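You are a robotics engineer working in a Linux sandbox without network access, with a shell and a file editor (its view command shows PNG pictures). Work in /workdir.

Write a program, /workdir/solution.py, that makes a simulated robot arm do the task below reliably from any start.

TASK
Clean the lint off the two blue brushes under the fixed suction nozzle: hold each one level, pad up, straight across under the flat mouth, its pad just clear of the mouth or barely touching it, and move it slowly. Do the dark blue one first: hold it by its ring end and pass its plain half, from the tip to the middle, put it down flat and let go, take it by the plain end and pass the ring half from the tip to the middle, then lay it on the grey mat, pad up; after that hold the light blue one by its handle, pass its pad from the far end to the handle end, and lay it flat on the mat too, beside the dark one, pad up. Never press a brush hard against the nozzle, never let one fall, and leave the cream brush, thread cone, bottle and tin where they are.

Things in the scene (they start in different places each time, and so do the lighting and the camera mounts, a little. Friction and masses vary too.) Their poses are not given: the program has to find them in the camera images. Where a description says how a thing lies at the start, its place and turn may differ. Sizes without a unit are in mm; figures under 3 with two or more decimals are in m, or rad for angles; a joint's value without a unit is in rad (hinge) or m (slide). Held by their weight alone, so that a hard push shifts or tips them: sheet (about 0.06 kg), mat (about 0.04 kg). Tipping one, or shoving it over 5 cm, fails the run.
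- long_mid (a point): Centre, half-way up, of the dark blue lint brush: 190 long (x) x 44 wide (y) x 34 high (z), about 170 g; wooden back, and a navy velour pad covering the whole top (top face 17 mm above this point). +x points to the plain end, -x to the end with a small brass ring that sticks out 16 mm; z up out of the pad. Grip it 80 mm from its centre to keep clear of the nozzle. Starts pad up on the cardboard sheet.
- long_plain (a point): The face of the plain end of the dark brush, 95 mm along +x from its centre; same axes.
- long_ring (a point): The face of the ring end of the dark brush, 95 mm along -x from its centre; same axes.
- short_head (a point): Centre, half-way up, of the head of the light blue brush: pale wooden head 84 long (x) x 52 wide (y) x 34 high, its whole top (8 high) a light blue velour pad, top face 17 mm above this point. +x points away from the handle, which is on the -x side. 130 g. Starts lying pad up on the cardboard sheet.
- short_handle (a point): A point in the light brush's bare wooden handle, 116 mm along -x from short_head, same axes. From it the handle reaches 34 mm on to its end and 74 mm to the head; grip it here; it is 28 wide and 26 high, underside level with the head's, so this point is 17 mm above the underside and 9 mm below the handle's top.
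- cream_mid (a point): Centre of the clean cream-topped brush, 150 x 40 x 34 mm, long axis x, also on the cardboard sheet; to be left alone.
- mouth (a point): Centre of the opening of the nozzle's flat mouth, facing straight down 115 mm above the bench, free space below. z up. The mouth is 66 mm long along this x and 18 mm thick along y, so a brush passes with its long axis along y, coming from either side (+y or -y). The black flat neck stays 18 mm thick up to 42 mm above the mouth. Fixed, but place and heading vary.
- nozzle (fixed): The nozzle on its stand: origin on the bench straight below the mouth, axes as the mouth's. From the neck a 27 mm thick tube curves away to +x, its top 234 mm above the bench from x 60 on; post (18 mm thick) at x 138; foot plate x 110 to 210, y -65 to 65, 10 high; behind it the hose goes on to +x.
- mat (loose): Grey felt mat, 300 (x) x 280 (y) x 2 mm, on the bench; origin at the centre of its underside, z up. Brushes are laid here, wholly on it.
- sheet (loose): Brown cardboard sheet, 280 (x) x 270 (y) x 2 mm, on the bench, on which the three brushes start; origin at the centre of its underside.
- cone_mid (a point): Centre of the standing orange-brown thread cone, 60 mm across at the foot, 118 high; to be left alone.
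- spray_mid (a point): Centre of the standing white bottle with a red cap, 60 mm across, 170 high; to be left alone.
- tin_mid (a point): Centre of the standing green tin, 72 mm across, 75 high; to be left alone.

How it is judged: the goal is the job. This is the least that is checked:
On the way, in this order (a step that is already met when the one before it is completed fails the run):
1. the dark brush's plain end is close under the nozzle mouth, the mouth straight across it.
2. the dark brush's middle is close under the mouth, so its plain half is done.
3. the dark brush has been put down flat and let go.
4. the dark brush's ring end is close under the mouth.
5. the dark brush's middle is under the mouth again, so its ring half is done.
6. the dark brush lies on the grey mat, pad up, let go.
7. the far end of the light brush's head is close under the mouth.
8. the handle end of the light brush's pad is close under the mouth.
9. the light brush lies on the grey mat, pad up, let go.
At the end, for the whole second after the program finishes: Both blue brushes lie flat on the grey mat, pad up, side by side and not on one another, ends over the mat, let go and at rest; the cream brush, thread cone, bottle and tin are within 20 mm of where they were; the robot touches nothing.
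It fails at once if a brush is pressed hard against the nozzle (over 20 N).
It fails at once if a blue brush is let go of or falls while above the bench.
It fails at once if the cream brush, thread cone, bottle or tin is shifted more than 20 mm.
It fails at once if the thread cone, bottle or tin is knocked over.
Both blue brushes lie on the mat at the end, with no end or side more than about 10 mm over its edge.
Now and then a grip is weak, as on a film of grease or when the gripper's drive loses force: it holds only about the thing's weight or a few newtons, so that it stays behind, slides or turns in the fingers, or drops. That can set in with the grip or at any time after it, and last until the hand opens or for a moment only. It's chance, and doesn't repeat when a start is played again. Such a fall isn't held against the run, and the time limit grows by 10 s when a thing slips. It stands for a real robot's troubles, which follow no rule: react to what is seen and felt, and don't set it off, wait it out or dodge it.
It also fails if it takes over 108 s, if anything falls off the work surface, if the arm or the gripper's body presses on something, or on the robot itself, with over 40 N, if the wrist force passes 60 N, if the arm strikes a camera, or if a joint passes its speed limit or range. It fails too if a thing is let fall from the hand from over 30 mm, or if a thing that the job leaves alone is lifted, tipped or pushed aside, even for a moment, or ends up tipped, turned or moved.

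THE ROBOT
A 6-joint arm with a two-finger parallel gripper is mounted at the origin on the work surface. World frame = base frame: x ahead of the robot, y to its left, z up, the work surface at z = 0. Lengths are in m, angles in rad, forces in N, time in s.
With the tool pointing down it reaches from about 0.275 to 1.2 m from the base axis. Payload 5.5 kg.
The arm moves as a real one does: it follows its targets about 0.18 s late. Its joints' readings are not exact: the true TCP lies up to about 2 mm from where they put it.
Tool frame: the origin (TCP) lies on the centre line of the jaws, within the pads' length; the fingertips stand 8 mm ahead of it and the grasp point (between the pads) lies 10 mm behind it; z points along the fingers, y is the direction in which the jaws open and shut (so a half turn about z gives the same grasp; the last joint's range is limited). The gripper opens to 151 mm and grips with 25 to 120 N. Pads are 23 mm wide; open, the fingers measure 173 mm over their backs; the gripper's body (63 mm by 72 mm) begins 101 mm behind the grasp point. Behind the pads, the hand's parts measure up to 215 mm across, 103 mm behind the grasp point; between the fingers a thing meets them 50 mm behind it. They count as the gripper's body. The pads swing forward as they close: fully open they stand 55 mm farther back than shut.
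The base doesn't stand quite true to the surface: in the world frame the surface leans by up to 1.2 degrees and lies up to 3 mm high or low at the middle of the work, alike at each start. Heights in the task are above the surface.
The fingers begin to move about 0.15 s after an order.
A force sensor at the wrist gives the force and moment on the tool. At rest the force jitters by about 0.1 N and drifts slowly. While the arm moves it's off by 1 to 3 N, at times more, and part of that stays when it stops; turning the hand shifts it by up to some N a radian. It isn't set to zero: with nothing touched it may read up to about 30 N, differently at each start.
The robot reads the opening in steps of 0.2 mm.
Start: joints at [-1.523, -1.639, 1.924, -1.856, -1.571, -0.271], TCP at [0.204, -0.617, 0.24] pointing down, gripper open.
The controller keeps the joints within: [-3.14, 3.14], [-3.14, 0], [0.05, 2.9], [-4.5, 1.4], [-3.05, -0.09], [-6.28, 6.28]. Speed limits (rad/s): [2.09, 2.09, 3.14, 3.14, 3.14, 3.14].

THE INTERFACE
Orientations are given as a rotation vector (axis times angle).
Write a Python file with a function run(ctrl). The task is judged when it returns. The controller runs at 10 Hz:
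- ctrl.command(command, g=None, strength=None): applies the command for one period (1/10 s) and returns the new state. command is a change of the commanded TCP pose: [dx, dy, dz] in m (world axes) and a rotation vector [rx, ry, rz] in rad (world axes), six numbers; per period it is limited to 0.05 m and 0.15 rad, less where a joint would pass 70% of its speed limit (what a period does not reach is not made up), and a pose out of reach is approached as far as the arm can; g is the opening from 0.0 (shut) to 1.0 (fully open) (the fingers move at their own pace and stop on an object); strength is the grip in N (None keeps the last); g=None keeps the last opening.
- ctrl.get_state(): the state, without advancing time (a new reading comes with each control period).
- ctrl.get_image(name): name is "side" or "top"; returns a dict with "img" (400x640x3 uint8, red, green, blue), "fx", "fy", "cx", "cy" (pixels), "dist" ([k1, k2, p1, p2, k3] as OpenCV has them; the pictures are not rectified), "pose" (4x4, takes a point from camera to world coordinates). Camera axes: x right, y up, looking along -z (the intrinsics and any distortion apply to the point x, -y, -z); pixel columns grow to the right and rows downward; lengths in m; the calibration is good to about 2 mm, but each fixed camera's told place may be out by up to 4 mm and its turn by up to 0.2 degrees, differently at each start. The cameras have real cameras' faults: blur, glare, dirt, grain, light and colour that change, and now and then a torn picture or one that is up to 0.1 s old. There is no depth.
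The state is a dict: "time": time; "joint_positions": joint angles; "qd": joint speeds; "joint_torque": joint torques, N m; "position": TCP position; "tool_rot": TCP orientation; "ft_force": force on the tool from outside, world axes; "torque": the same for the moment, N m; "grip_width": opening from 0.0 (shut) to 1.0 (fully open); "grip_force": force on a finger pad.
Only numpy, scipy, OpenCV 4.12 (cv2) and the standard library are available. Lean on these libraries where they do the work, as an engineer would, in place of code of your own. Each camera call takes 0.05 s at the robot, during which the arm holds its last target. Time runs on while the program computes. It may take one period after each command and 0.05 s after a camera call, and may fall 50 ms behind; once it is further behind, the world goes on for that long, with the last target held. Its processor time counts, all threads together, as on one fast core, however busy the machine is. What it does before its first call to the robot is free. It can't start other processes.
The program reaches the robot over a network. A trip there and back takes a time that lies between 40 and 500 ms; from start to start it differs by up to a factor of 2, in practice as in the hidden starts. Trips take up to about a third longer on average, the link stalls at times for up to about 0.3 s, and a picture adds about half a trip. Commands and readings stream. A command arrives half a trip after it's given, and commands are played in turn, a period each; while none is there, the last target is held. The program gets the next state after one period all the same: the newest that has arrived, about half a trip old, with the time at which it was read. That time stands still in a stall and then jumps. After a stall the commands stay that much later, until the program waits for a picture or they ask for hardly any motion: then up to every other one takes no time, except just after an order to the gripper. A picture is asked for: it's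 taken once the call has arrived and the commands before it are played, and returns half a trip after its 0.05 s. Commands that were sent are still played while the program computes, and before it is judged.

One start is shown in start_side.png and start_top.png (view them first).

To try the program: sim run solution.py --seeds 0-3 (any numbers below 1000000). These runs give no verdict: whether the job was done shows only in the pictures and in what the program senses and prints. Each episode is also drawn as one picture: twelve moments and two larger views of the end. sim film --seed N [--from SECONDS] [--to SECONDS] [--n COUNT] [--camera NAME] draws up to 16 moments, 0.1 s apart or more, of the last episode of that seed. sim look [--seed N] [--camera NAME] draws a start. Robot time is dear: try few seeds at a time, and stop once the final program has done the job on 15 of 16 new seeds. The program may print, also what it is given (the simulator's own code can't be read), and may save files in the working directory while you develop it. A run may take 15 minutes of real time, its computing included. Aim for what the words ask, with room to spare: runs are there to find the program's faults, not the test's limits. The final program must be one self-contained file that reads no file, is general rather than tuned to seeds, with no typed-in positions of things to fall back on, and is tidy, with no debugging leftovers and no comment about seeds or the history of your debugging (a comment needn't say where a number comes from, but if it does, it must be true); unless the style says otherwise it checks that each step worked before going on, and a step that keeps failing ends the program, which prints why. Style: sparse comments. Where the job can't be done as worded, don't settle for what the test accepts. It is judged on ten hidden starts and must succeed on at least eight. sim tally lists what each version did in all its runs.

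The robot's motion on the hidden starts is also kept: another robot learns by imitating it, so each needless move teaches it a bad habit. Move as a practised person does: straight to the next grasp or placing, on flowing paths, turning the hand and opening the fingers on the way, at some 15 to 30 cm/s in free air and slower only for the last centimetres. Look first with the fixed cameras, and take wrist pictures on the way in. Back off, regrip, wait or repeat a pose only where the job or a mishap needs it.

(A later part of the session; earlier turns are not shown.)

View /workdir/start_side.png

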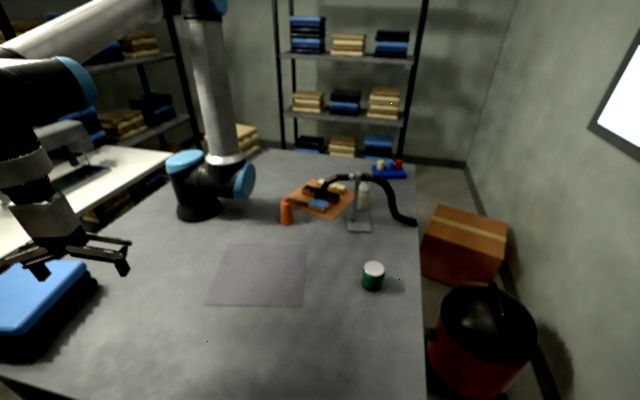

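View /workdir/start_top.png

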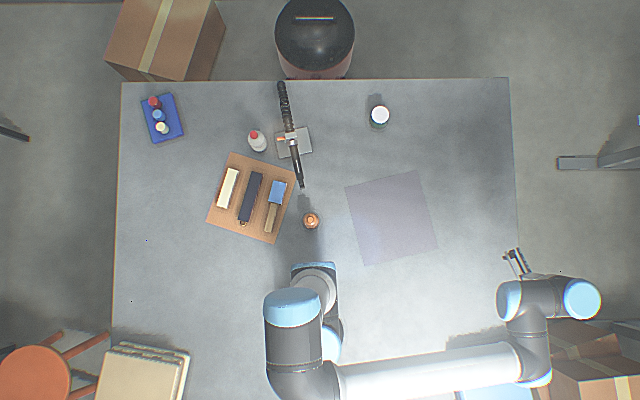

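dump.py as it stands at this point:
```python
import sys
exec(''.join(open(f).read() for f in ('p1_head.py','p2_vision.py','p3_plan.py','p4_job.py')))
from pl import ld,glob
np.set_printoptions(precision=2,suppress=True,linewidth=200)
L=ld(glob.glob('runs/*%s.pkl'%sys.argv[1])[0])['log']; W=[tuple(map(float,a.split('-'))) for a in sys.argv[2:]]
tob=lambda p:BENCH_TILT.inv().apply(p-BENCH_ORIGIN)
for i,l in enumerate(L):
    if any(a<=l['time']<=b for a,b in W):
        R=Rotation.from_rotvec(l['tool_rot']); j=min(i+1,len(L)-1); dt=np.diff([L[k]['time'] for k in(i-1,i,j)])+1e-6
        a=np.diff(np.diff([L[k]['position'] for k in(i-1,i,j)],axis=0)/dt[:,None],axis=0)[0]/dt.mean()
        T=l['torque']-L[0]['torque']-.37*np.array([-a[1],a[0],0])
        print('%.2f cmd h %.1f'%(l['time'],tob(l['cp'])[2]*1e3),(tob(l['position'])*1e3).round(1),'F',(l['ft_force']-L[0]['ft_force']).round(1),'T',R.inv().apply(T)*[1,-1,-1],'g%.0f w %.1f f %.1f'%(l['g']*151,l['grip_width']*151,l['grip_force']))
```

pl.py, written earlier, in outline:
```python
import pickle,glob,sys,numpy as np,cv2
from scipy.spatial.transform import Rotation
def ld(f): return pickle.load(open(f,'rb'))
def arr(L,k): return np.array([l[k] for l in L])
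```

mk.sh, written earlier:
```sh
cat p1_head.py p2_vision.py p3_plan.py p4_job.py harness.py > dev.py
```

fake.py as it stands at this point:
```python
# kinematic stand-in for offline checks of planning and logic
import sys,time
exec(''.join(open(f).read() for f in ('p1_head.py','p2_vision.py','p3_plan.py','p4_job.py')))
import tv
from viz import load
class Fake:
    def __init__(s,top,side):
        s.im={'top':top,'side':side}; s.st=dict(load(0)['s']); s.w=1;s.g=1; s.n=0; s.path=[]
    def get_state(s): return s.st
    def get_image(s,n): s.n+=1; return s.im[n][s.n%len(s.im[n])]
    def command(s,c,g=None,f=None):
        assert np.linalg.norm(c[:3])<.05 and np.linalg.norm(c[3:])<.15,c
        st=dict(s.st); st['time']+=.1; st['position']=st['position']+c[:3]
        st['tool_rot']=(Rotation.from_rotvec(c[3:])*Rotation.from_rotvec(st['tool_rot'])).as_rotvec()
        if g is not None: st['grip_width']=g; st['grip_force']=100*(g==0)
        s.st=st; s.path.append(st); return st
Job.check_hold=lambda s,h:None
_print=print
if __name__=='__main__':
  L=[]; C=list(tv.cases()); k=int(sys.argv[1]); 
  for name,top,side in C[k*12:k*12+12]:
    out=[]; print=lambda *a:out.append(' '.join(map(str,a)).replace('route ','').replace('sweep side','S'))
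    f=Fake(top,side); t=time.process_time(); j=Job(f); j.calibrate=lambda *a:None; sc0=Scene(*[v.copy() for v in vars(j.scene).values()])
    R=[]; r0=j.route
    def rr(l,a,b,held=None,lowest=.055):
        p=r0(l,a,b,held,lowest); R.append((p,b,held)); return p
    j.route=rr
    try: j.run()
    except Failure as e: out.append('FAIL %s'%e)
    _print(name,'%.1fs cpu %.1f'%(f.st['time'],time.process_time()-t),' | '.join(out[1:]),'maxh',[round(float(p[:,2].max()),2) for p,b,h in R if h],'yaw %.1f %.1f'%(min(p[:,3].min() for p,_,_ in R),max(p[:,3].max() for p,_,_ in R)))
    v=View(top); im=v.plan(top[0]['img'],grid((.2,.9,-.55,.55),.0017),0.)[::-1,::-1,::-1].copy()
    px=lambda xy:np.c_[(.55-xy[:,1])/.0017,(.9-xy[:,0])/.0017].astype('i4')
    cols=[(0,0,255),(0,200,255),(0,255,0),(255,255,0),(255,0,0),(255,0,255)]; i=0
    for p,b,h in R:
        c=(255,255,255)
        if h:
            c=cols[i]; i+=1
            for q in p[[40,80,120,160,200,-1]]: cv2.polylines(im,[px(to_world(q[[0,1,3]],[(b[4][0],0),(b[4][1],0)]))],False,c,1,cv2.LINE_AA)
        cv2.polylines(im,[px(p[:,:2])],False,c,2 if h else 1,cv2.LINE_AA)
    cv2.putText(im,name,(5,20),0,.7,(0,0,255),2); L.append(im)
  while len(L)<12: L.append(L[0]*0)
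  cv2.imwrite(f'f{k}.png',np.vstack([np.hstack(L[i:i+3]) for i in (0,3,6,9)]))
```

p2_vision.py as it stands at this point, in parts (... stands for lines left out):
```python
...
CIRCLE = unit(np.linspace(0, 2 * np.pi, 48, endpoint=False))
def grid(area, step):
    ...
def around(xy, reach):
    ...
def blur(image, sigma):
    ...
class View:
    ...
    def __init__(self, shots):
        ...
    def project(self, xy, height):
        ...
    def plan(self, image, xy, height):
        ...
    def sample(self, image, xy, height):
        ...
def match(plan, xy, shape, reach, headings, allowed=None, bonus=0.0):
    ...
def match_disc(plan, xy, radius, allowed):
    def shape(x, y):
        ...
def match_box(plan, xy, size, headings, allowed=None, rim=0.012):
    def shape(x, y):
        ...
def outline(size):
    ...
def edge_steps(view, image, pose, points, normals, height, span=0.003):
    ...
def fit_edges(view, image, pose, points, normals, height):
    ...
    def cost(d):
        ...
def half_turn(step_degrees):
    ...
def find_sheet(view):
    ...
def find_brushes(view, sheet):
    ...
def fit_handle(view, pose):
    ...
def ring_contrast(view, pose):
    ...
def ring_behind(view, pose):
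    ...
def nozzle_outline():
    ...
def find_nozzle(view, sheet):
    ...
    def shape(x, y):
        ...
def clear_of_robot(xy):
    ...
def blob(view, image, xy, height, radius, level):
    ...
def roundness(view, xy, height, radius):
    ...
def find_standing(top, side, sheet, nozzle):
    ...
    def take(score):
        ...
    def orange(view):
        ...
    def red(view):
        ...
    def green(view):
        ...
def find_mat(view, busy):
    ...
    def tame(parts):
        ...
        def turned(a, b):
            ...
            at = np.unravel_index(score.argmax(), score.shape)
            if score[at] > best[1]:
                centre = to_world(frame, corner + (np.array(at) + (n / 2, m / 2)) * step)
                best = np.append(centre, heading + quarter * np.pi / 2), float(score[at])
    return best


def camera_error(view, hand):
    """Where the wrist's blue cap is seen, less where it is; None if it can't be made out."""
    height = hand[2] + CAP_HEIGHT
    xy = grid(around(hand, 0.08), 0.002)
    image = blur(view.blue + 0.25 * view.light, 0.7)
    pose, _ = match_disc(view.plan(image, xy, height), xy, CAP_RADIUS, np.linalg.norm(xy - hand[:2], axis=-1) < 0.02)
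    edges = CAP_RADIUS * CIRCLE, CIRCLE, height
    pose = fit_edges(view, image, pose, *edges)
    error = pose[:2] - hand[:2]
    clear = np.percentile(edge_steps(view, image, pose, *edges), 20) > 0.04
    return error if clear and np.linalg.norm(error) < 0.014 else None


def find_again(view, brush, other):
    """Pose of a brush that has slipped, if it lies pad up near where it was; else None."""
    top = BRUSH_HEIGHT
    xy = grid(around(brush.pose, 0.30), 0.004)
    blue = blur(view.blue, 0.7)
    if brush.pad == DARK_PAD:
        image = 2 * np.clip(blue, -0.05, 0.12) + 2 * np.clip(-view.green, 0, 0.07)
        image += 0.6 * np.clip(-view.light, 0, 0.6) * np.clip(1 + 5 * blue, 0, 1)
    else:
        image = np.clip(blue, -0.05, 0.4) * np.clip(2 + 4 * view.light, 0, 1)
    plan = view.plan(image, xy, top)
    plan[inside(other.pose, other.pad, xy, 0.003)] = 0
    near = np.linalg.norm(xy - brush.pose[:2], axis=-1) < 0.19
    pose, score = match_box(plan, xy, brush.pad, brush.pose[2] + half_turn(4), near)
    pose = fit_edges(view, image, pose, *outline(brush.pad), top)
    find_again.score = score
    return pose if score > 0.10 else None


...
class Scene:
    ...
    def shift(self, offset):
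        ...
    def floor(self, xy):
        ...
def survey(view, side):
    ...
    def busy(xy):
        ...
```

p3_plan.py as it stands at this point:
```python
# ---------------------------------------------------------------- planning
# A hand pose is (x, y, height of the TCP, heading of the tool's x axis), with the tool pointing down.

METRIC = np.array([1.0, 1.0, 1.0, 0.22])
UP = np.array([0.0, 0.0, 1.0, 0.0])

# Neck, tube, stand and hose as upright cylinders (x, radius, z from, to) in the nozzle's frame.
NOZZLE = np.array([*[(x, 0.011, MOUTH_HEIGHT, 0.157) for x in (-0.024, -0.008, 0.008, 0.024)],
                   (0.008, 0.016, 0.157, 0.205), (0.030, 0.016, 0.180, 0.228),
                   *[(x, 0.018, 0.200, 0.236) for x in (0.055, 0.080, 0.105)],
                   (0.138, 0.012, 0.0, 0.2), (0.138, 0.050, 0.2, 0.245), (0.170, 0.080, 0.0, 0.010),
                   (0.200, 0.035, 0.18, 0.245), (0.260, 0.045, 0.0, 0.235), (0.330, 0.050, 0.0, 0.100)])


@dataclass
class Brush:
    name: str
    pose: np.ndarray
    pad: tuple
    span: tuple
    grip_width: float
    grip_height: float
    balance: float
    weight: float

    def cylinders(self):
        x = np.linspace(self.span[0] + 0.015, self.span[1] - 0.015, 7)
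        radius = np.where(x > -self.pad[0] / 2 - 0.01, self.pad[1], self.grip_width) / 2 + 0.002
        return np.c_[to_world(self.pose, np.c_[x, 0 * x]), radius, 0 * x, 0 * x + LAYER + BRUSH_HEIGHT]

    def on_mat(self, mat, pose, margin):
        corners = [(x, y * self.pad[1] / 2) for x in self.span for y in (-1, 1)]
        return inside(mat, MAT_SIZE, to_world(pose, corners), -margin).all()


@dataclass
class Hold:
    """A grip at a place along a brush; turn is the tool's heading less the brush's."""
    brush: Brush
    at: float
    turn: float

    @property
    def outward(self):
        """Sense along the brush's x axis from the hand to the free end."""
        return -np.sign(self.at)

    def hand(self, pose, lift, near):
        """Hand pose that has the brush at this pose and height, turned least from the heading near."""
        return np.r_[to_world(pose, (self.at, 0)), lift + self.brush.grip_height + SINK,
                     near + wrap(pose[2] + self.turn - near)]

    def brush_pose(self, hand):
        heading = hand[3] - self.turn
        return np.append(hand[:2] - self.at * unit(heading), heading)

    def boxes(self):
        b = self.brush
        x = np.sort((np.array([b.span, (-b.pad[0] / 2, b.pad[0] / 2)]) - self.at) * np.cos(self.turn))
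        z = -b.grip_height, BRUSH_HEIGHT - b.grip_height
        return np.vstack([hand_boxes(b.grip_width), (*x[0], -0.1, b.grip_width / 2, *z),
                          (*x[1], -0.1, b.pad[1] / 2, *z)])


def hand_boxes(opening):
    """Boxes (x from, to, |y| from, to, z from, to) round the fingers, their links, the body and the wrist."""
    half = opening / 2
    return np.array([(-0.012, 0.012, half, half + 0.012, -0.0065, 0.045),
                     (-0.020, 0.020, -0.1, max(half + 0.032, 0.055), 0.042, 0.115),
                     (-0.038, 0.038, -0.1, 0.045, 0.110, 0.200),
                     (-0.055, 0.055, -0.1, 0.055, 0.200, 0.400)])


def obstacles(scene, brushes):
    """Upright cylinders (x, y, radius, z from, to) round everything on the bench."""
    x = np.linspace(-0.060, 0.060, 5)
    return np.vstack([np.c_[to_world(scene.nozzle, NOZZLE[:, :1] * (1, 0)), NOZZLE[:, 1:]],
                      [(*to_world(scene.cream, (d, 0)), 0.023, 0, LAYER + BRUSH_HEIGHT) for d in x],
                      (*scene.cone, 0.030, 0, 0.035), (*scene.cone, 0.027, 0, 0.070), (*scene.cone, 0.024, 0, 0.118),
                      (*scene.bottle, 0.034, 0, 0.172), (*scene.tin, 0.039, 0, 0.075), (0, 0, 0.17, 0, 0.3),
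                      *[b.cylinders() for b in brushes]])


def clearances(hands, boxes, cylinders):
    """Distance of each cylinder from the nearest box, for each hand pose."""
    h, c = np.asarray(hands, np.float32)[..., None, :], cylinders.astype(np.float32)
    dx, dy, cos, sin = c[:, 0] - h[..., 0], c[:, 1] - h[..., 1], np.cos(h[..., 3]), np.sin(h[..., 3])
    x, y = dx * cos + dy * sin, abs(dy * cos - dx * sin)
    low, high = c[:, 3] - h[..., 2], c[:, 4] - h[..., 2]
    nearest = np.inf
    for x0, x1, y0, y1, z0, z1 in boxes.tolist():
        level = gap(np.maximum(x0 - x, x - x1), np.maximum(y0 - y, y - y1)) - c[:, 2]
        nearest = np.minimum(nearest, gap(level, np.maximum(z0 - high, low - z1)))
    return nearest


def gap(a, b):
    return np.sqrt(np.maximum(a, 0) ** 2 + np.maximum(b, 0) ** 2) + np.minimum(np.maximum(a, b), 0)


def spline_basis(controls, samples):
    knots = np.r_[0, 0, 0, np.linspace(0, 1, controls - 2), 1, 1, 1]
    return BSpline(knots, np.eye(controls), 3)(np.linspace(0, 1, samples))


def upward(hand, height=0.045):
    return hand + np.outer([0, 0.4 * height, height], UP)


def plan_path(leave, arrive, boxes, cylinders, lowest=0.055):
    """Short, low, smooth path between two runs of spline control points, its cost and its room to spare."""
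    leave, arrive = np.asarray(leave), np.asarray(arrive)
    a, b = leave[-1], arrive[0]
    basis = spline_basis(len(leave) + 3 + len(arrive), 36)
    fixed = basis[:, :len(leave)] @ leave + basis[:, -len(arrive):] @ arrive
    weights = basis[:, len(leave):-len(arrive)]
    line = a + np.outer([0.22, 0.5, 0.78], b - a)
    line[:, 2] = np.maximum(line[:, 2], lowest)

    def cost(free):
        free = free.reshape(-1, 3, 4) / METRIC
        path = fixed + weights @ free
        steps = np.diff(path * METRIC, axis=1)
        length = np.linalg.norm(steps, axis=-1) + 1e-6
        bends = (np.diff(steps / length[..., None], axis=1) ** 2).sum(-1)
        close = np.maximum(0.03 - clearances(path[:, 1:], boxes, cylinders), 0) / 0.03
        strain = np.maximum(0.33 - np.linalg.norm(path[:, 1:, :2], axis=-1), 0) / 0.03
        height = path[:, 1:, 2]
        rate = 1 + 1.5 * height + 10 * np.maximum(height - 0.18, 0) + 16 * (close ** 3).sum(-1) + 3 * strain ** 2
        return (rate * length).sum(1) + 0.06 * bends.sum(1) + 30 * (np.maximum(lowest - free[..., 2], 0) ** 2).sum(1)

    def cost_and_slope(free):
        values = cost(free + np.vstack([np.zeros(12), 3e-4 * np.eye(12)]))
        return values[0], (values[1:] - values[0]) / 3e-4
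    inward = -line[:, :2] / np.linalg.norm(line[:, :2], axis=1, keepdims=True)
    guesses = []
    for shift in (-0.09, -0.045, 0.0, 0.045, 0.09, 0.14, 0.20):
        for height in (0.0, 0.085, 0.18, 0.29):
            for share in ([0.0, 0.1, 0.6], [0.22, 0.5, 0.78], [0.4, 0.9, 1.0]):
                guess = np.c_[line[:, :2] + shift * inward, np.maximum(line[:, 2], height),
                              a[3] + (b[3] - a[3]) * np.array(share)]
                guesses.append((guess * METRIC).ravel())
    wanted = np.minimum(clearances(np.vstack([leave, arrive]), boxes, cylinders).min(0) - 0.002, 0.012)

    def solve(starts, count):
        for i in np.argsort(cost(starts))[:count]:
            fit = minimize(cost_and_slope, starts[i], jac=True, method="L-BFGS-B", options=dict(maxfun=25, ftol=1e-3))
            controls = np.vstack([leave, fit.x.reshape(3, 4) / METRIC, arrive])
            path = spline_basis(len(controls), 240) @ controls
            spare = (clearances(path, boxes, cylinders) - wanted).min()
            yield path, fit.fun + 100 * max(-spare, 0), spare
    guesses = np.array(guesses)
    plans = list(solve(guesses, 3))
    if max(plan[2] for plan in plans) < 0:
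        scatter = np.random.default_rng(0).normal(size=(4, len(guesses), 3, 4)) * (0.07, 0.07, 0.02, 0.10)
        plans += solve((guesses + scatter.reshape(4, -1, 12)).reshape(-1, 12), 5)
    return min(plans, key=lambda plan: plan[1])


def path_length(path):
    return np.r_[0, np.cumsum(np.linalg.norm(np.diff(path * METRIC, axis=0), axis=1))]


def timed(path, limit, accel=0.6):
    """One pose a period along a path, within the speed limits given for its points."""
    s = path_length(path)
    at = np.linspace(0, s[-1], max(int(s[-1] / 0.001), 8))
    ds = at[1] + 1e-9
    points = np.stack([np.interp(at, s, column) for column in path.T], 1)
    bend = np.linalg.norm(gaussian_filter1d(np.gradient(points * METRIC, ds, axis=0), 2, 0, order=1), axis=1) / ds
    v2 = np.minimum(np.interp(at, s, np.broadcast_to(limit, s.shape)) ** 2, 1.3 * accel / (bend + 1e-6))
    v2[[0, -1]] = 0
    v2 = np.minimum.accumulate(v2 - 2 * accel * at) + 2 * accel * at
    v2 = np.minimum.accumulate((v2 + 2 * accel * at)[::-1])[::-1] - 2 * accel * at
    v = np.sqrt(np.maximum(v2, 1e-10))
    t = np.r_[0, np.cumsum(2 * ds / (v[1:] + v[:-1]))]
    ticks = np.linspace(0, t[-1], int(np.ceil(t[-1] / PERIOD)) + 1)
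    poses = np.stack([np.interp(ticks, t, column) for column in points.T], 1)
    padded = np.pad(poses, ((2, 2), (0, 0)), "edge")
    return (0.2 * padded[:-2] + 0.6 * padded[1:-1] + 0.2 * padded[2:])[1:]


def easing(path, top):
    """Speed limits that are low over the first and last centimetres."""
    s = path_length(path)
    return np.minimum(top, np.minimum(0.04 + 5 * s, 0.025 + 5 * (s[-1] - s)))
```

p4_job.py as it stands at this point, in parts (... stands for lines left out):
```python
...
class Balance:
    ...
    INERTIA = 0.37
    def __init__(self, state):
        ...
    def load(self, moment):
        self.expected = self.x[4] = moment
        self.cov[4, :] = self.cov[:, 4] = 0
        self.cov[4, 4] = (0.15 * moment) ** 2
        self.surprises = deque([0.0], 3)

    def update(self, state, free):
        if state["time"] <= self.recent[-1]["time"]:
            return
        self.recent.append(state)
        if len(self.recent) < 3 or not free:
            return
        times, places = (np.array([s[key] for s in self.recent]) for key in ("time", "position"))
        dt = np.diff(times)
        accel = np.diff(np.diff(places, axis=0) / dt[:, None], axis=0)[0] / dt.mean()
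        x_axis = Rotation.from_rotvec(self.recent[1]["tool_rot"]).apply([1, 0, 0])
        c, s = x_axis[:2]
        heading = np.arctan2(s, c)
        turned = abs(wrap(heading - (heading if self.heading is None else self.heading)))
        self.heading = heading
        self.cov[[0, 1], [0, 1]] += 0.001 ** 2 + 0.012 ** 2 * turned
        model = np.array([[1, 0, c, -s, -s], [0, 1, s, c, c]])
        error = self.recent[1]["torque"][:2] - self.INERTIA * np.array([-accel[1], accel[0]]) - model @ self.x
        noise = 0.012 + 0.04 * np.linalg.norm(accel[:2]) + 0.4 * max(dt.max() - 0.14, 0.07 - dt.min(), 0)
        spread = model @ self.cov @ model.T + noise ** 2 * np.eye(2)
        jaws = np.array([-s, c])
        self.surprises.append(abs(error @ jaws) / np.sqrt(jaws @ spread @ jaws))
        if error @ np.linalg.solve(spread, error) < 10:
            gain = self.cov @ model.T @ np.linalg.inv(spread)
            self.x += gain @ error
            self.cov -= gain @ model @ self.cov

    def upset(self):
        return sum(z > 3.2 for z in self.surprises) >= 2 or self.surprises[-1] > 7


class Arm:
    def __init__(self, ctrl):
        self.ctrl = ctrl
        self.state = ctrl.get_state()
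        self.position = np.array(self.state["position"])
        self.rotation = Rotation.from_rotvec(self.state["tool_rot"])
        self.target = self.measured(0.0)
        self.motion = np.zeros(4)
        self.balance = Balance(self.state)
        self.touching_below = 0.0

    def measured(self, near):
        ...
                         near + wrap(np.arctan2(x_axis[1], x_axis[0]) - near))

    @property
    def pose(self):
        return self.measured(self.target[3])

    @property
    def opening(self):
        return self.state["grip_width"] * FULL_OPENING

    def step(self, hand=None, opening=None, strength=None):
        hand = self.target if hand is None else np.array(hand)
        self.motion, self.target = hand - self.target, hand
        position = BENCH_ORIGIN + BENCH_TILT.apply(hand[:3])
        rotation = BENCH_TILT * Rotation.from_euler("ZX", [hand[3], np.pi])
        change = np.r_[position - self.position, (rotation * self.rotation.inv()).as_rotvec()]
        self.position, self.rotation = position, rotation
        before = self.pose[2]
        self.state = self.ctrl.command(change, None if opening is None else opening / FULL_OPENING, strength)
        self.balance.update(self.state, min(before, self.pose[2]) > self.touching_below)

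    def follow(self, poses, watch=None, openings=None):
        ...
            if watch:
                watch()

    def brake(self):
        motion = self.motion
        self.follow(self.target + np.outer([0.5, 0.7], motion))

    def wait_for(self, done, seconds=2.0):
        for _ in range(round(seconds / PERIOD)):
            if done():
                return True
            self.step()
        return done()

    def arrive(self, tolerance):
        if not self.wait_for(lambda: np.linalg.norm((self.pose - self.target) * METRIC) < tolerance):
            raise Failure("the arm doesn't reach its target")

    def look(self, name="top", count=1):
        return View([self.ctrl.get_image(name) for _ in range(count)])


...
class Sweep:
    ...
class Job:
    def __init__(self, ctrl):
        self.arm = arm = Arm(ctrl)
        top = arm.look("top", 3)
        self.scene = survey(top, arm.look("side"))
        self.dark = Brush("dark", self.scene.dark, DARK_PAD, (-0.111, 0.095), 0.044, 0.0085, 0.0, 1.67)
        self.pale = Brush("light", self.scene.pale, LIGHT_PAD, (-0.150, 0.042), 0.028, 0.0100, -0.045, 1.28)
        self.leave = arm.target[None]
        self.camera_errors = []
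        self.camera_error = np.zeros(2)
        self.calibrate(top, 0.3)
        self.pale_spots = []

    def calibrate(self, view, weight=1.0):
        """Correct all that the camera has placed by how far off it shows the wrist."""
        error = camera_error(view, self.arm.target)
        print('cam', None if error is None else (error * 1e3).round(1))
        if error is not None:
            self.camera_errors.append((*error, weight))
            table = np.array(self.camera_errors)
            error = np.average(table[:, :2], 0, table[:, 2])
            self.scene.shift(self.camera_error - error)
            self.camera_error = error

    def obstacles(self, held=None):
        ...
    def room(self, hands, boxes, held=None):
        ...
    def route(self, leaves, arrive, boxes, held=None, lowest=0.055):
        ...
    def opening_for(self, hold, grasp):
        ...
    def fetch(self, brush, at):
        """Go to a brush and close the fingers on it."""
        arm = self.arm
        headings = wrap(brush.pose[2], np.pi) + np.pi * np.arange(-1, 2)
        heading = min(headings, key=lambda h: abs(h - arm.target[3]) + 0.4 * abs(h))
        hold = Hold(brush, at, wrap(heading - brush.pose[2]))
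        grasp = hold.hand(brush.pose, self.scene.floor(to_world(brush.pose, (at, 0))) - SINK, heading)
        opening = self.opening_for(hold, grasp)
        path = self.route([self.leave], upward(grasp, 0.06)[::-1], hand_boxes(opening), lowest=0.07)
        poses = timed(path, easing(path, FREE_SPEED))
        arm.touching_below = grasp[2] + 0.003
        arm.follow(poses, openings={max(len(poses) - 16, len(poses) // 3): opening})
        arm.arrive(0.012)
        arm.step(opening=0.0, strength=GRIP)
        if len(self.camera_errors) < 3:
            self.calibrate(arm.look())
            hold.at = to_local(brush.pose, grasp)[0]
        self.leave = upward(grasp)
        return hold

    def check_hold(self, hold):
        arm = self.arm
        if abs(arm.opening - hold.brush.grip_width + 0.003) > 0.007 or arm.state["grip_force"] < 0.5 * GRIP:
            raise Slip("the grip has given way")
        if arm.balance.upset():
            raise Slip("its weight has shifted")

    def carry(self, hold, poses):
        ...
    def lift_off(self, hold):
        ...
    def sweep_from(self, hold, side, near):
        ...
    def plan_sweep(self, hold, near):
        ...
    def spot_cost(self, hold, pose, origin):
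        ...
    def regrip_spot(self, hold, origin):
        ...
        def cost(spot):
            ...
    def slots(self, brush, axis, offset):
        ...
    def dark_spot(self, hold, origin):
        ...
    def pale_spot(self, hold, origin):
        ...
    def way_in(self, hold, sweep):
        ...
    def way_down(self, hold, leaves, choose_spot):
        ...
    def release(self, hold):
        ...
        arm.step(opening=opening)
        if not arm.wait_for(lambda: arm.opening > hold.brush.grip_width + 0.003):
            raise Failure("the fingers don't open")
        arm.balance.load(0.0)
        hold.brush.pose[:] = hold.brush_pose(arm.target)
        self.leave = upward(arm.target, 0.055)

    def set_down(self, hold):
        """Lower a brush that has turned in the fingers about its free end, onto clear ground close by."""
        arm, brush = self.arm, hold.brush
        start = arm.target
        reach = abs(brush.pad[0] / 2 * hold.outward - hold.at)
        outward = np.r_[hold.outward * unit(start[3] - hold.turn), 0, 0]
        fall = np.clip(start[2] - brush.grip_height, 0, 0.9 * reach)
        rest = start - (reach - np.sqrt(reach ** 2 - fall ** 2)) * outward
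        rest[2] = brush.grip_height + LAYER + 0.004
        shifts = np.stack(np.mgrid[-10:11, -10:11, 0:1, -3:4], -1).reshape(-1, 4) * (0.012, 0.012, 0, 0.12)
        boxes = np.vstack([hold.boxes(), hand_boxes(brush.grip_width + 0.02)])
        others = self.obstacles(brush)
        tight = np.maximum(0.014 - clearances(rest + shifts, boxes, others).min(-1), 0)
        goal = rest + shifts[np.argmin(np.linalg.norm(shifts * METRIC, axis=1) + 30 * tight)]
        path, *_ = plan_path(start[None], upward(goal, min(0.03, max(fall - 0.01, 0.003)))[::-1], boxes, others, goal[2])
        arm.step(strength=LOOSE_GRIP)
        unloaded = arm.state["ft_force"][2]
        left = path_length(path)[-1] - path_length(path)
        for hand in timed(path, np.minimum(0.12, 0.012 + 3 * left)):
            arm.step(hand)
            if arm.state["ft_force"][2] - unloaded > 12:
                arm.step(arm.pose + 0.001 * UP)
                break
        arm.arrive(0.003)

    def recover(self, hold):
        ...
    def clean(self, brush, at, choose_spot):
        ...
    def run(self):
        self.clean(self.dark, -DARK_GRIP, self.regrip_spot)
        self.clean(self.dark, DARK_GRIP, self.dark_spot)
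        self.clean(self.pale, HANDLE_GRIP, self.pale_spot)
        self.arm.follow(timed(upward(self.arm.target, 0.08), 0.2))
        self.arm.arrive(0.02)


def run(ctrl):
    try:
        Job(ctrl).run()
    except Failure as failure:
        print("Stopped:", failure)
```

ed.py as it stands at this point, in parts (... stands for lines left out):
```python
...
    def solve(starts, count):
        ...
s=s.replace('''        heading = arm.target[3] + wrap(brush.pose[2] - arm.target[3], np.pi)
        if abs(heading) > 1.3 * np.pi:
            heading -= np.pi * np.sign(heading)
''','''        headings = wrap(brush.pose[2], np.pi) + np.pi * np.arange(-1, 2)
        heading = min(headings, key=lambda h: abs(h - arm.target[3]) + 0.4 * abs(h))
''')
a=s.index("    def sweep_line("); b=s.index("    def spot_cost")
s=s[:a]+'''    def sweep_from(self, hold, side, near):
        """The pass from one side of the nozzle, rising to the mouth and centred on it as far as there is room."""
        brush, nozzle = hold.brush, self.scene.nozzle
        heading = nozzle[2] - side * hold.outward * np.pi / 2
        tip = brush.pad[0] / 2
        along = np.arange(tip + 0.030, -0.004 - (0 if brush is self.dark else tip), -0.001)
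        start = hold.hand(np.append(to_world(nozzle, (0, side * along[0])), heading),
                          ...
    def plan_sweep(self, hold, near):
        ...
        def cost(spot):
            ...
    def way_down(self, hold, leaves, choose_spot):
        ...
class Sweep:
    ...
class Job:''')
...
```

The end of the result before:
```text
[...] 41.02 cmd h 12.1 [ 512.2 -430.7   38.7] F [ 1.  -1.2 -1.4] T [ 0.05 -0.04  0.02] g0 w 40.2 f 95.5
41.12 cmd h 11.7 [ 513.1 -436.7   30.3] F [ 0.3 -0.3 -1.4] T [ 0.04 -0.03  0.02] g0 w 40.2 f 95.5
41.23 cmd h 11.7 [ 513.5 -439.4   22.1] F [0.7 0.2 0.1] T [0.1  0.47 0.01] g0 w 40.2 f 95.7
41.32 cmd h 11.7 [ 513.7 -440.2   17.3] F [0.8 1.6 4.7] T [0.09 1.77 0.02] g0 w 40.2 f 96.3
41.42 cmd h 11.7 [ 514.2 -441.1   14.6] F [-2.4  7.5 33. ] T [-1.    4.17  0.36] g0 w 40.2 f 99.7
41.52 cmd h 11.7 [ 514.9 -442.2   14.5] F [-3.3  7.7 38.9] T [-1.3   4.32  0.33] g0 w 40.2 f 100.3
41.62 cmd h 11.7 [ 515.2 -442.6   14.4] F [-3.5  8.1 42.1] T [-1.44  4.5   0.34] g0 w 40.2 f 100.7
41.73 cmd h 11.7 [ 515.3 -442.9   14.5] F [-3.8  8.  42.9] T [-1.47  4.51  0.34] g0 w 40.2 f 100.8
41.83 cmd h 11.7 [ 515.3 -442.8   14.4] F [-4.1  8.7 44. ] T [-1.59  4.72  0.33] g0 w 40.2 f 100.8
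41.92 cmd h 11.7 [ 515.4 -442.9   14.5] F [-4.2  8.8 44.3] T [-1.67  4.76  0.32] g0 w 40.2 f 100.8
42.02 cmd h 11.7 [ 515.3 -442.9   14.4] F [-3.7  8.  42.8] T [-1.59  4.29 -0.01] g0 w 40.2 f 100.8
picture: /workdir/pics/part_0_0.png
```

```bash
cd /workdir; python3 dump.py 13034 32.3-35.1 | cut -c1-130; cat > gf.py <<'E'
from pl import *
rows=[]
for f in sorted(glob.glob('runs/*'))[int(sys.argv[1]):]:
    L=ld(f)['log']; t=arr(L,'time'); g=arr(L,'grip_force'); w=arr(L,'grip_width')*151; z=arr(L,'position')[:,2]
    on=np.r_[0,(arr(L,'g')==0)&(w<46),0]; e=np.flatnonzero(np.diff(on)).reshape(-1,2)
    for a,b in e:
        s='';last=None
        for i in range(a,b):
            if last is None or abs(g[i]-last[0])>.3 or abs(w[i]-last[1])>.1: s+=' %.1f:(z%.0f)%.1f/%.1f'%(t[i],z[i]*1e3,g[i],w[i]); last=g[i],w[i]
        print(f[-9:-4],s)
E
python3 gf.py 0
```

```text
32.31 cmd h 53.1 [ 616.1 -261.3   35.8] F [-2.1 -2.4 -2.3] T [-0.23 -0.2  -0.14] g0 w 40.7 f 92.7
32.42 cmd h 53.2 [ 611.  -260.4   43.4] F [-3.4 -1.8 -0.6] T [-0.22 -0.21 -0.13] g0 w 40.7 f 92.7
32.52 cmd h 53.0 [ 603.4 -259.2   48.5] F [-2.9 -1.2 -0.8] T [-0.19 -0.19 -0.13] g0 w 40.7 f 92.7
32.62 cmd h 52.9 [ 595.  -257.9   51. ] F [-2.7 -1.1 -1. ] T [-0.17 -0.2  -0.11] g0 w 40.7 f 92.7
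32.70 cmd h 52.7 [ 588.5 -257.1   52.1] F [-2.2 -0.5 -0.9] T [-0.14 -0.21 -0.11] g0 w 40.7 f 92.7
32.83 cmd h 52.7 [ 577.4 -256.    52.9] F [-2.  -1.1 -1.1] T [-0.12 -0.2  -0.09] g0 w 40.7 f 92.7
32.92 cmd h 52.8 [ 569.2 -255.4   53. ] F [-2.  -0.4 -1.6] T [-0.08 -0.19 -0.09] g0 w 40.7 f 92.7
33.02 cmd h 53.0 [ 560.3 -255.1   52.9] F [-2.4 -0.5 -1.9] T [-0.07 -0.18 -0.07] g0 w 40.7 f 92.7
33.12 cmd h 53.6 [ 550.7 -255.3   52.8] F [-1.5  0.8 -2. ] T [-0.05 -0.15 -0.05] g0 w 40.7 f 92.7
33.23 cmd h 54.5 [ 541.9 -255.7   52.7] F [-0.   0.5 -2. ] T [-0.02 -0.15 -0.03] g0 w 40.7 f 92.7
33.33 cmd h 56.2 [ 533.2 -256.3   52.8] F [-0.2  0.  -1.7] T [ 0.   -0.13 -0.02] g0 w 40.7 f 92.7
33.43 cmd h 59.3 [ 523.9 -257.1   53. ] F [-0.8  0.1 -0.6] T [ 0.01 -0.1  -0.02] g0 w 40.7 f 92.7
33.52 cmd h 63.6 [ 516.1 -257.7   53.5] F [-0.9  0.1 -1.1] T [ 0.04 -0.08 -0.01] g0 w 40.7 f 92.7
33.62 cmd h 68.6 [ 507.6 -258.1   54.4] F [ 0.5  1.1 -1.6] T [ 0.04 -0.05  0.  ] g0 w 40.7 f 92.7
33.73 cmd h 73.1 [ 499.4 -257.7   56. ] F [-0.4  0.2 -1.7] T [ 0.06 -0.03  0.01] g0 w 40.7 f 92.7
33.82 cmd h 76.3 [ 492.5 -256.2   58.3] F [ 2.  -0.7 -1.1] T [ 0.08 -0.03  0.01] g0 w 40.7 f 92.7
33.92 cmd h 78.3 [ 486.1 -253.    62.4] F [ 1.1 -0.4 -1.3] T [ 0.07 -0.02  0.01] g0 w 40.7 f 92.7
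34.02 cmd h 80.0 [ 482.5 -249.    66.8] F [-1.1 -1.1  0.3] T [-0.43  0.07  0.13] g0 w 40.7 f 89.9
34.13 cmd h 81.5 [ 480.5 -244.6   71.4] F [ 0.7 -0.7 -1.4] T [0.07 0.01 0.01] g0 w 40.2 f 95.5
34.23 cmd h 82.9 [ 480.  -241.1   74.5] F [ 1.1 -0.7 -1.6] T [0.05 0.01 0.02] g0 w 40.2 f 95.5
34.33 cmd h 84.2 [ 479.8 -238.    77.1] F [ 1.3 -0.3 -2. ] T [0.07 0.01 0.02] g0 w 40.2 f 95.5
34.42 cmd h 85.3 [ 479.9 -235.4   79.1] F [ 1.1 -0.8 -1.6] T [0.06 0.01 0.02] g0 w 40.2 f 95.5
34.51 cmd h 86.3 [ 480.  -233.3   80.5] F [ 1.2 -0.4 -1.1] T [0.06 0.02 0.02] g0 w 40.2 f 95.5
34.62 cmd h 87.1 [ 480.1 -230.5   82.2] F [ 0.9 -0.4 -1.4] T [0.06 0.01 0.02] g0 w 40.2 f 95.5
34.71 cmd h 87.7 [ 480.2 -228.5   83.3] F [ 1.1 -0.5 -1.3] T [0.05 0.03 0.02] g0 w 40.2 f 95.5
34.81 cmd h 88.0 [ 480.4 -225.9   84.5] F [ 1.5 -0.3 -1.5] T [0.07 0.01 0.02] g0 w 40.2 f 95.5
34.92 cmd h 88.2 [ 480.6 -223.    85.7] F [ 1.5 -0.3 -1.6] T [0.07 0.01 0.03] g0 w 40.2 f 95.5
35.02 cmd h 88.2 [ 480.7 -220.5   86.5] F [ 1.2 -0.5 -2.2] T [0.06 0.03 0.02] g0 w 40.2 f 95.5
11794  5.3:(z16)0.0/44.9 5.4:(z16)101.5/40.5 5.8:(z17)103.0/40.2 22.9:(z90)103.4/40.2 33.5:(z8)104.3/40.2
11794  36.7:(z7)102.5/40.5 37.1:(z7)102.9/40.2 37.2:(z8)103.3/40.2 54.0:(z89)103.7/40.2 63.9:(z6)104.8/40.2
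11794  69.1:(z19)0.0/35.8 69.2:(z20)102.0/23.3 69.5:(z20)101.6/23.3 69.6:(z20)102.1/23.3 95.5:(z43)102.4/23.3 96.2:(z7)103.3/23.3
13034  7.6:(z7)90.8/41.0 8.0:(z8)91.8/40.7 8.7:(z71)92.1/40.7
13034  22.8:(z16)91.9/40.7 22.9:(z16)92.4/40.7 22.9:(z16)16.2/43.5 23.1:(z16)5.5/44.0 23.2:(z18)5.1/44.0 23.4:(z21)26.2/43.0
13034  31.3:(z16)11.9/43.7 31.4:(z16)92.0/40.7 32.0:(z19)92.7/40.7 34.0:(z72)89.9/40.7 34.1:(z77)95.5/40.2 41.3:(z26)96.3/40.2 41.4:(z23)99.7/40.2 41.5:(z23)100.3/40.2 41.6:(z23)100.7/40.2
13037  5.2:(z18)88.6/41.2 5.5:(z18)88.8/41.0 5.5:(z18)91.3/41.0 5.7:(z19)91.7/41.0 15.8:(z54)92.1/41.0
13037  20.3:(z6)36.9/43.0 20.4:(z7)91.1/40.7 20.7:(z7)92.1/40.7 20.8:(z8)92.5/40.7
13037  34.5:(z17)0.0/31.8 34.6:(z18)90.9/24.1 34.9:(z18)90.3/24.1 35.0:(z18)91.5/23.8
13038  7.7:(z6)90.4/41.0 8.0:(z6)91.0/41.0 8.1:(z7)91.7/41.0 8.2:(z10)91.9/40.7
13038  16.5:(z7)90.7/41.0 16.7:(z6)42.4/42.5 16.8:(z6)25.5/43.2 17.0:(z9)24.3/43.2 17.1:(z10)26.3/43.2
13038  24.0:(z6)7.2/43.7 24.1:(z7)91.0/40.7 24.2:(z7)93.9/40.7 24.2:(z6)38.2/42.7 24.4:(z6)13.4/43.7 24.5:(z7)13.0/43.7 24.6:(z9)12.3/43.7 24.7:(z10)26.1/43.0
13038  31.6:(z6)80.9/41.5 31.7:(z7)90.7/41.0 32.1:(z7)92.1/40.7 32.2:(z8)92.9/40.7
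13039  6.1:(z17)88.2/41.2 6.4:(z17)88.9/41.0 6.5:(z18)91.9/40.7 16.2:(z59)92.3/40.7
13039  21.1:(z7)80.1/41.2 21.2:(z8)91.2/40.7 21.5:(z8)92.4/40.7 30.1:(z46)92.7/40.7
13039  36.5:(z19)0.0/34.3 36.6:(z20)90.5/24.1 36.9:(z20)90.0/24.1 37.0:(z20)91.5/23.8
```

```bash
cd /workdir; cat > ed.py <<'E'
s=open('p2_vision.py').read()
s=s.replace("def camera_error(view, hand):","def camera_error(view, cap):").replace("    height = hand[2] + CAP_HEIGHT\n","    height = cap[2]\n").replace("around(hand, 0.08)","around(cap, 0.08)").replace("hand[:2]","cap[:2]")
s=s.replace('''"""Pose of a brush that has slipped, if it lies pad up near where it was; else None."""''','''"""Pose of a brush if it lies pad up near where it was last known to be; else None."""''')
open('p2_vision.py','w').write(s)
s=open('p3_plan.py').read()
s=s.replace("    balance: float\n    weight: float\n","    moment: float\n")
s=s.replace("    def boxes(self):","    def boxes(self, droop=0.0):").replace("z = -b.grip_height, BRUSH","z = -b.grip_height - droop, BRUSH")
open('p3_plan.py','w').write(s)
s=open('p4_job.py').read()
s=s.replace("0.0085, 0.0, 1.67)","0.0085, 0.155)").replace("0.0100, -0.045, 1.28)","0.0100, 0.085)")
s=s.replace("self.expected = self.x[4]","self.x[4]").replace("(0.15 * moment)","(0.18 * moment)")
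s=s.replace('''        jaws = np.array([-s, c])
        self.surprises.append(abs(error @ jaws) / np.sqrt(jaws @ spread @ jaws))
        if error @ np.linalg.solve(spread, error) < 10:
''','''        self.surprises.append(np.sqrt(error @ np.linalg.solve(spread, error)))
        if self.surprises[-1] < 3.4:
''').replace("z > 3.2 for z in self.surprises) >= 2 or self.surprises[-1] > 7","z > 3.4 for z in self.surprises) >= 2 or self.surprises[-1] > 8")
s=s.replace('''    def upset(self):''','''    def upset(self):
        self.worst = max(getattr(self, 'worst', 0), sorted([0, *self.surprises])[-2]); self.peak = max(getattr(self, 'peak', 0), self.surprises[-1])''')
s=s.replace('''    @property
    def opening(self):''','''    @property
    def cap(self):
        return BENCH_TILT.inv().apply(self.position + self.rotation.apply([0, 0, -CAP_HEIGHT]) - BENCH_ORIGIN)

    @property
    def opening(self):''')
s=s.replace("camera_error(view, self.arm.target)","camera_error(view, self.arm.cap)")
s=s.replace('''        before = self.pose[2]
        self.state = self.ctrl.command(change, None if opening is None else opening / FULL_OPENING, strength)
        self.balance.update(self.state, min(before, self.pose[2]) > self.touching_below)
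''','''        height, force = self.pose[2], self.state["grip_force"]
        self.state = self.ctrl.command(change, None if opening is None else opening / FULL_OPENING, strength)
        free = min(height, self.pose[2]) > self.touching_below
        self.balance.update(self.state, free)
        self.grip_jump = abs(self.state["grip_force"] - force) if free else 0.0
        self.jmax = max(getattr(self, 'jmax', 0), self.grip_jump if force > 50 else 0)
''').replace("        self.touching_below = 0.0\n","        self.touching_below = self.grip_jump = 0.0\n")
s=s.replace('''    def wait_for(self, done, seconds=2.0):
        for _ in range(round(seconds / PERIOD)):
            if done():
                return True
            self.step()
        return done()

    def arrive(self, tolerance):
        if not self.wait_for(lambda: np.linalg.norm((self.pose - self.target) * METRIC) < tolerance):
            raise''','''    def wait_for(self, done, seconds=2.5, watch=None):
        for _ in range(round(seconds / PERIOD)):
            if done():
                return True
            self.follow([self.target], watch)
        return done()

    def within(self, tolerance):
        return np.linalg.norm((self.pose - self.target) * METRIC) < tolerance

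    def arrive(self, tolerance):
        if not self.wait_for(lambda: self.within(tolerance)):
            raise''')
s=s.replace('''        arm.step(opening=0.0, strength=GRIP)
        if len''','''        arm.step(opening=0.0, strength=GRIP)
        if len''')
a=s.index("    def check_hold("); b=s.index("    def sweep_from")
s=s[:a]+'''    def regrip(self, hold):
        """Close the open fingers again on a brush that lies between them."""
        arm = self.arm
        grasp = arm.target.copy()
        grasp[2] = self.scene.floor(grasp) + hold.brush.grip_height
        arm.touching_below = grasp[2] + 0.003
        arm.follow(timed(np.array([arm.target, grasp]), 0.03))
        arm.arrive(0.004)
        arm.step(opening=0.0, strength=GRIP)
        self.leave = upward(grasp)

    def check_hold(self, hold):
        arm = self.arm
        if abs(arm.opening - hold.brush.grip_width + 0.003) > 0.007 or arm.state["grip_force"] < 0.7 * GRIP:
            raise Slip("the grip has given way")
        if arm.grip_jump > 0.8:
            raise Slip("it has jerked in the fingers")
        if arm.balance.upset():
            raise Slip("its weight has shifted")

    def carry(self, hold, poses):
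        self.arm.follow(poses, lambda: self.check_hold(hold))

    def confirm_grip(self, hold):
        arm = self.arm
        arm.wait_for(lambda: arm.state["grip_force"] > 0.8 * GRIP, 1.5)
        arm.balance.load(hold.brush.moment * hold.outward * np.cos(hold.turn))
        self.check_hold(hold)

'''+s[b:]
a=s.index("    def set_down("); b=s.index("def run(ctrl)")
s=s[:a]+'''    def touch_down(self, hold):
        """Wait for the brush to land; False if it met the mat early, so that it can't have been level."""
        arm = self.arm
        force, level = arm.state["ft_force"][2], True
        for _ in range(25):
            if arm.within(0.002):
                return level
            arm.step()
            if arm.state["ft_force"][2] - force > 15:
                arm.step(arm.pose)
                return False
        return False

    def set_down(self, hold):
        """Lower a brush that has turned in the fingers about its free end, onto clear ground close by."""
        arm, brush = self.arm, hold.brush
        start = arm.target
        reach = abs(brush.pad[0] / 2 * hold.outward - hold.at)
        fall = np.clip(start[2] - brush.grip_height - LAYER, 0, 0.9 * reach)
        goal = start - (reach - np.sqrt(reach ** 2 - fall ** 2)) * hold.outward * np.r_[unit(start[3] - hold.turn), 0, 0]
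        goal[2] = min(brush.grip_height + LAYER + 0.004, start[2])
        path = np.linspace(start, goal, 100)
        if fall > 0.025:
            shifts = np.stack(np.mgrid[-13:14, -13:14, 0:1, -3:4], -1).reshape(-1, 4) * (0.014, 0.014, 0, 0.13)
            boxes = np.vstack([hold.boxes(droop=fall), hand_boxes(brush.grip_width + 0.02)])
            others = self.obstacles(brush)
            tight = np.maximum(0.012 - clearances(goal + shifts, boxes, others).min(-1), 0)
            tight += np.maximum(0.32 - np.linalg.norm((goal + shifts)[:, :2], axis=1), 0)
            goal = goal + shifts[np.argmin(np.linalg.norm(shifts * METRIC, axis=1) + 40 * tight)]
            path, *_ = plan_path(start[None], upward(goal, 0.015)[::-1], boxes, others, goal[2] + 0.015)
        arm.step(strength=LOOSE_GRIP)
        force = arm.state["ft_force"][2]
        left = path_length(path)[-1] - path_length(path)
        for hand in timed(path, np.minimum(0.14, 0.012 + 2.5 * left)):
            arm.step(hand)
            if arm.state["ft_force"][2] - force > 14:
                arm.step(arm.pose + 0.001 * UP)
                break
        arm.wait_for(lambda: arm.within(0.003), 1.0)

    def look_at(self, places):
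        """Withdraw to the right of these places, where the arm doesn't hide them, and take a picture."""
        arm = self.arm
        bearing = np.arctan2(places[:, 1], places[:, 0]).min()
        aside = np.r_[0.42 * unit(bearing - 0.30), 0.16, arm.target[3]]
        boxes = hand_boxes(0.075)
        while self.room(aside, boxes) < 0.04:
            aside[2] += 0.02
        path, *_ = plan_path(self.leave, aside[None], boxes, self.obstacles(), 0.09)
        arm.follow(timed(path, FREE_SPEED))
        self.leave = arm.target[None]
        return arm.look()

    def locate(self, view, brush):
        pose = find_again(view, brush, self.pale if brush is self.dark else self.dark)
        print('again', pose, brush.pose, find_again.score)
        if pose is not None:
            brush.pose[:] = pose - (*self.camera_error, 0)
        return pose is not None

    def recover(self, hold):
        """Get a brush that has slipped onto the bench and take hold of it afresh."""
        arm, brush = self.arm, hold.brush
        lost_at = hold.brush_pose(arm.pose)
        arm.brake()
        near_pick = np.linalg.norm((arm.target - self.leave[0]) * METRIC) < 0.025
        if arm.opening > brush.grip_width - 0.012:
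            self.set_down(hold)
        if abs(arm.opening - brush.grip_width) < 0.008:
            self.release(hold)
            if near_pick:
                self.regrip(hold)
                return hold
        else:
            self.release(hold)
            brush.pose[:] = lost_at
        return self.fetch_again(brush, hold.at)

    def fetch_again(self, brush, at):
        view = self.look_at(brush.ends())
        if not self.locate(view, brush) and not self.locate(self.arm.look("top", 3), brush):
            raise Failure(f"the {brush.name} brush isn't to be seen pad up")
        return self.fetch(brush, HANDLE_GRIP if brush is self.pale else np.sign(at) * DARK_GRIP)

    def clean(self, brush, at, choose_spot, swept=False):
        """Take a brush, pass it under the nozzle and lay it down; after a slip, take it up again."""
        arm = self.arm
        hold = self.fetch(brush, at)
        for tries_left in range(5, -1, -1):
            sweep = None if swept else self.plan_sweep(hold, arm.target[3])
            print('S', None if swept else '%.3f' % sweep.room, 'at %.4f' % hold.at)
            way_in = [] if swept else self.way_in(hold, sweep)
            way_down = self.way_down(hold, [self.leave] if swept else sweep.exits, choose_spot)
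            try:
                self.confirm_grip(hold)
                # The readings lag, so the pass only counts some periods after its end.
                self.carry(hold, [*way_in, *way_down[:6]])
                swept = True
                self.carry(hold, way_down[6:-6])
                arm.touching_below = way_down[-1][2] + 0.005
                self.carry(hold, way_down[-6:])
                swept = self.touch_down(hold)
                print('m %.3f z %.1f %.1f jump %.2f' % (arm.balance.x[4], arm.balance.worst, arm.balance.peak, arm.jmax)); arm.jmax = arm.balance.worst = arm.balance.peak = 0
                self.release(hold)
                if swept:
                    return
                print(f"The {brush.name} brush wasn't level when it came down")
                if tries_left:
                    self.regrip(hold)
            except Slip as slip:
                print(f"The {brush.name} brush slipped at {arm.state['time']:.1f} s: {slip}")
                hold = self.recover(hold)
        raise Failure(f"the {brush.name} brush keeps slipping")

    def check_result(self):
        view = self.look_at(np.vstack([self.dark.ends(), self.pale.ends()]))
        for brush, at, choose_spot in ((self.dark, DARK_GRIP, self.dark_spot), (self.pale, HANDLE_GRIP, self.pale_spot)):
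            if not self.locate(view, brush):
                print(f"The camera doesn't confirm that the {brush.name} brush lies on the mat")
            elif not brush.on_mat(self.scene.mat, brush.pose, 0.0):
                print(f"The {brush.name} brush isn't wholly on the mat")

    def run(self):
        self.clean(self.dark, -DARK_GRIP, self.regrip_spot)
        self.clean(self.dark, DARK_GRIP, self.dark_spot)
        self.clean(self.pale, HANDLE_GRIP, self.pale_spot)
        self.check_result()


'''+s[b:]
open('p4_job.py','w').write(s)
s=open('p3_plan.py').read()
s=s.replace("    def cylinders(self):","    def ends(self):\n        return to_world(self.pose, np.outer(self.span, (1, 0)))\n\n    def cylinders(self):")
open('p3_plan.py','w').write(s)
E
python3 ed.py; sed -i 's/^Job.check_hold.*/Job.check_hold=lambda s,h:None; Job.locate=lambda *a:True; Balance.worst=Balance.peak=0/' fake.py; OMP_NUM_THREADS=1 python3 fake.py 4 | cut -c1-200 && sh mk.sh && sim run dev.py --seeds 4-7 | grep -v 'route 0.0[0-9]*$'
```

```text
38 44.5s cpu 3.1 0.013 | S 0.005 at -0.0800 | 0.022 | 0.002 | m 0.111 z 0.0 0.0 jump 0.00 | 0.016 | S 0.005 at 0.0800 | 0.022 | 0.002 | m -0.099 z 0.0 0.0 jump 0.00 | 0.014 | S 0.005 at -0.1160 | 0.02
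39 43.7s cpu 3.2 0.010 | S 0.045 at -0.0800 | 0.018 | 0.017 | m 0.143 z 0.0 0.0 jump 0.00 | 0.016 | S 0.044 at 0.0800 | 0.022 | 0.017 | m -0.109 z 0.0 0.0 jump 0.00 | 0.011 | S 0.055 at -0.1160 | 0.01
40 43.3s cpu 3.0 0.013 | S 0.018 at -0.0800 | 0.025 | 0.017 | m 0.132 z 0.0 0.0 jump 0.00 | 0.016 | S 0.018 at 0.0800 | 0.023 | 0.017 | m -0.146 z 0.0 0.0 jump 0.00 | 0.013 | S 0.018 at -0.1160 | 0.02
41 44.5s cpu 2.6 0.011 | S 0.064 at -0.0800 | 0.023 | 0.017 | m 0.029 z 0.0 0.0 jump 0.00 | 0.016 | S 0.064 at 0.0800 | 0.022 | 0.017 | m -0.084 z 0.0 0.0 jump 0.00 | 0.013 | S 0.067 at -0.1160 | 0.02
seed 4: ran (51.5 s, 1.1 s of it while the program computed)
  peaks (forces smoothed over 0.04 s; joint_speed as a share of its limit): {'wrist_N': 24.77, 'joint_speed': 0.41}
  printed:
    log /workdir/runs/r_1799216962_16902.pkl
    cam [-5.3  0.9]
    cam [-4.1 -4.1]
    S 0.044 at -0.0778
    m 0.137 z 1.3 2.0 jump 0.13
    cam [-5.7  1.7]
    S 0.044 at 0.0780
    m -0.143 z 1.2 1.9 jump 0.02
    S 0.070 at -0.1160
    m 0.087 z 1.2 1.5 jump 0.03
    again [ 0.43569346 -0.21598191 -1.75961515] [ 0.43787649 -0.21724465 -1.7540559 ] 0.3749670684337616
    again [ 0.53302838 -0.16852428  1.39523223] [ 0.53766803 -0.17268404  1.38753676] 0.3329278230667114
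seed 5: stopped at 6.41 s: the force at the wrist passed 60 N (6.41 s, 1.05 s of it while the program computed)
  peaks (forces smoothed over 0.04 s; joint_speed as a share of its limit): {'wrist_N': 60.77, 'joint_speed': 0.18}
  printed:
    log /workdir/runs/r_1799216962_16901.pkl
    cam [-2.2  2.1]
    cam [-1.6  5. ]
    S 0.046 at -0.0796
    The dark brush slipped at 5.4 s: the grip has given way
seed 6: ran (52.59 s, 1.32 s of it while the program computed)
  peaks (forces smoothed over 0.04 s; joint_speed as a share of its limit): {'wrist_N': 22.2, 'joint_speed': 0.36}
  printed:
    log /workdir/runs/r_1799216962_16900.pkl
    cam [-1.4 -4. ]
    cam [-4.1 -4.3]
    S 0.044 at -0.0817
    m 0.170 z 1.5 3.8 jump 0.07
    cam [-2.9  0.3]
    S 0.044 at 0.0801
    m -0.183 z 1.6 1.9 jump 0.03
    S 0.035 at -0.1160
    m 0.092 z 1.1 1.6 jump 0.03
    again [ 0.61805233 -0.2726034  -1.64888455] [ 0.61606452 -0.26806074 -1.64933614] 0.2723551392555237
    again [ 0.52833188 -0.20244281  1.49875814] [ 0.53120643 -0.19919055  1.49225651] 0.3425101041793823
seed 7: stopped at 9.24 s: the force at the wrist passed 60 N (9.24 s, 1.05 s of it while the program computed)
  peaks (forces smoothed over 0.04 s; joint_speed as a share of its limit): {'wrist_N': 60.94, 'joint_speed': 0.24}
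  printed:
    log /workdir/runs/r_1799216962_16904.pkl
    cam [ 1.2 -1.8]
    cam [-1.8 -1.1]
    S 0.047 at -0.0824
    The dark brush slipped at 5.9 s: the grip has given way
    S 0.047 at -0.0824
    The dark brush slipped at 8.2 s: the grip has given way
seed 4 drawn, picture: /workdir/pics/film_33_4.png
seed 5 drawn, picture: /workdir/pics/film_33_5.png
seed 6 drawn, picture: /workdir/pics/film_33_6.png
seed 7 drawn, picture: /workdir/pics/film_33_7.png
4 run
```

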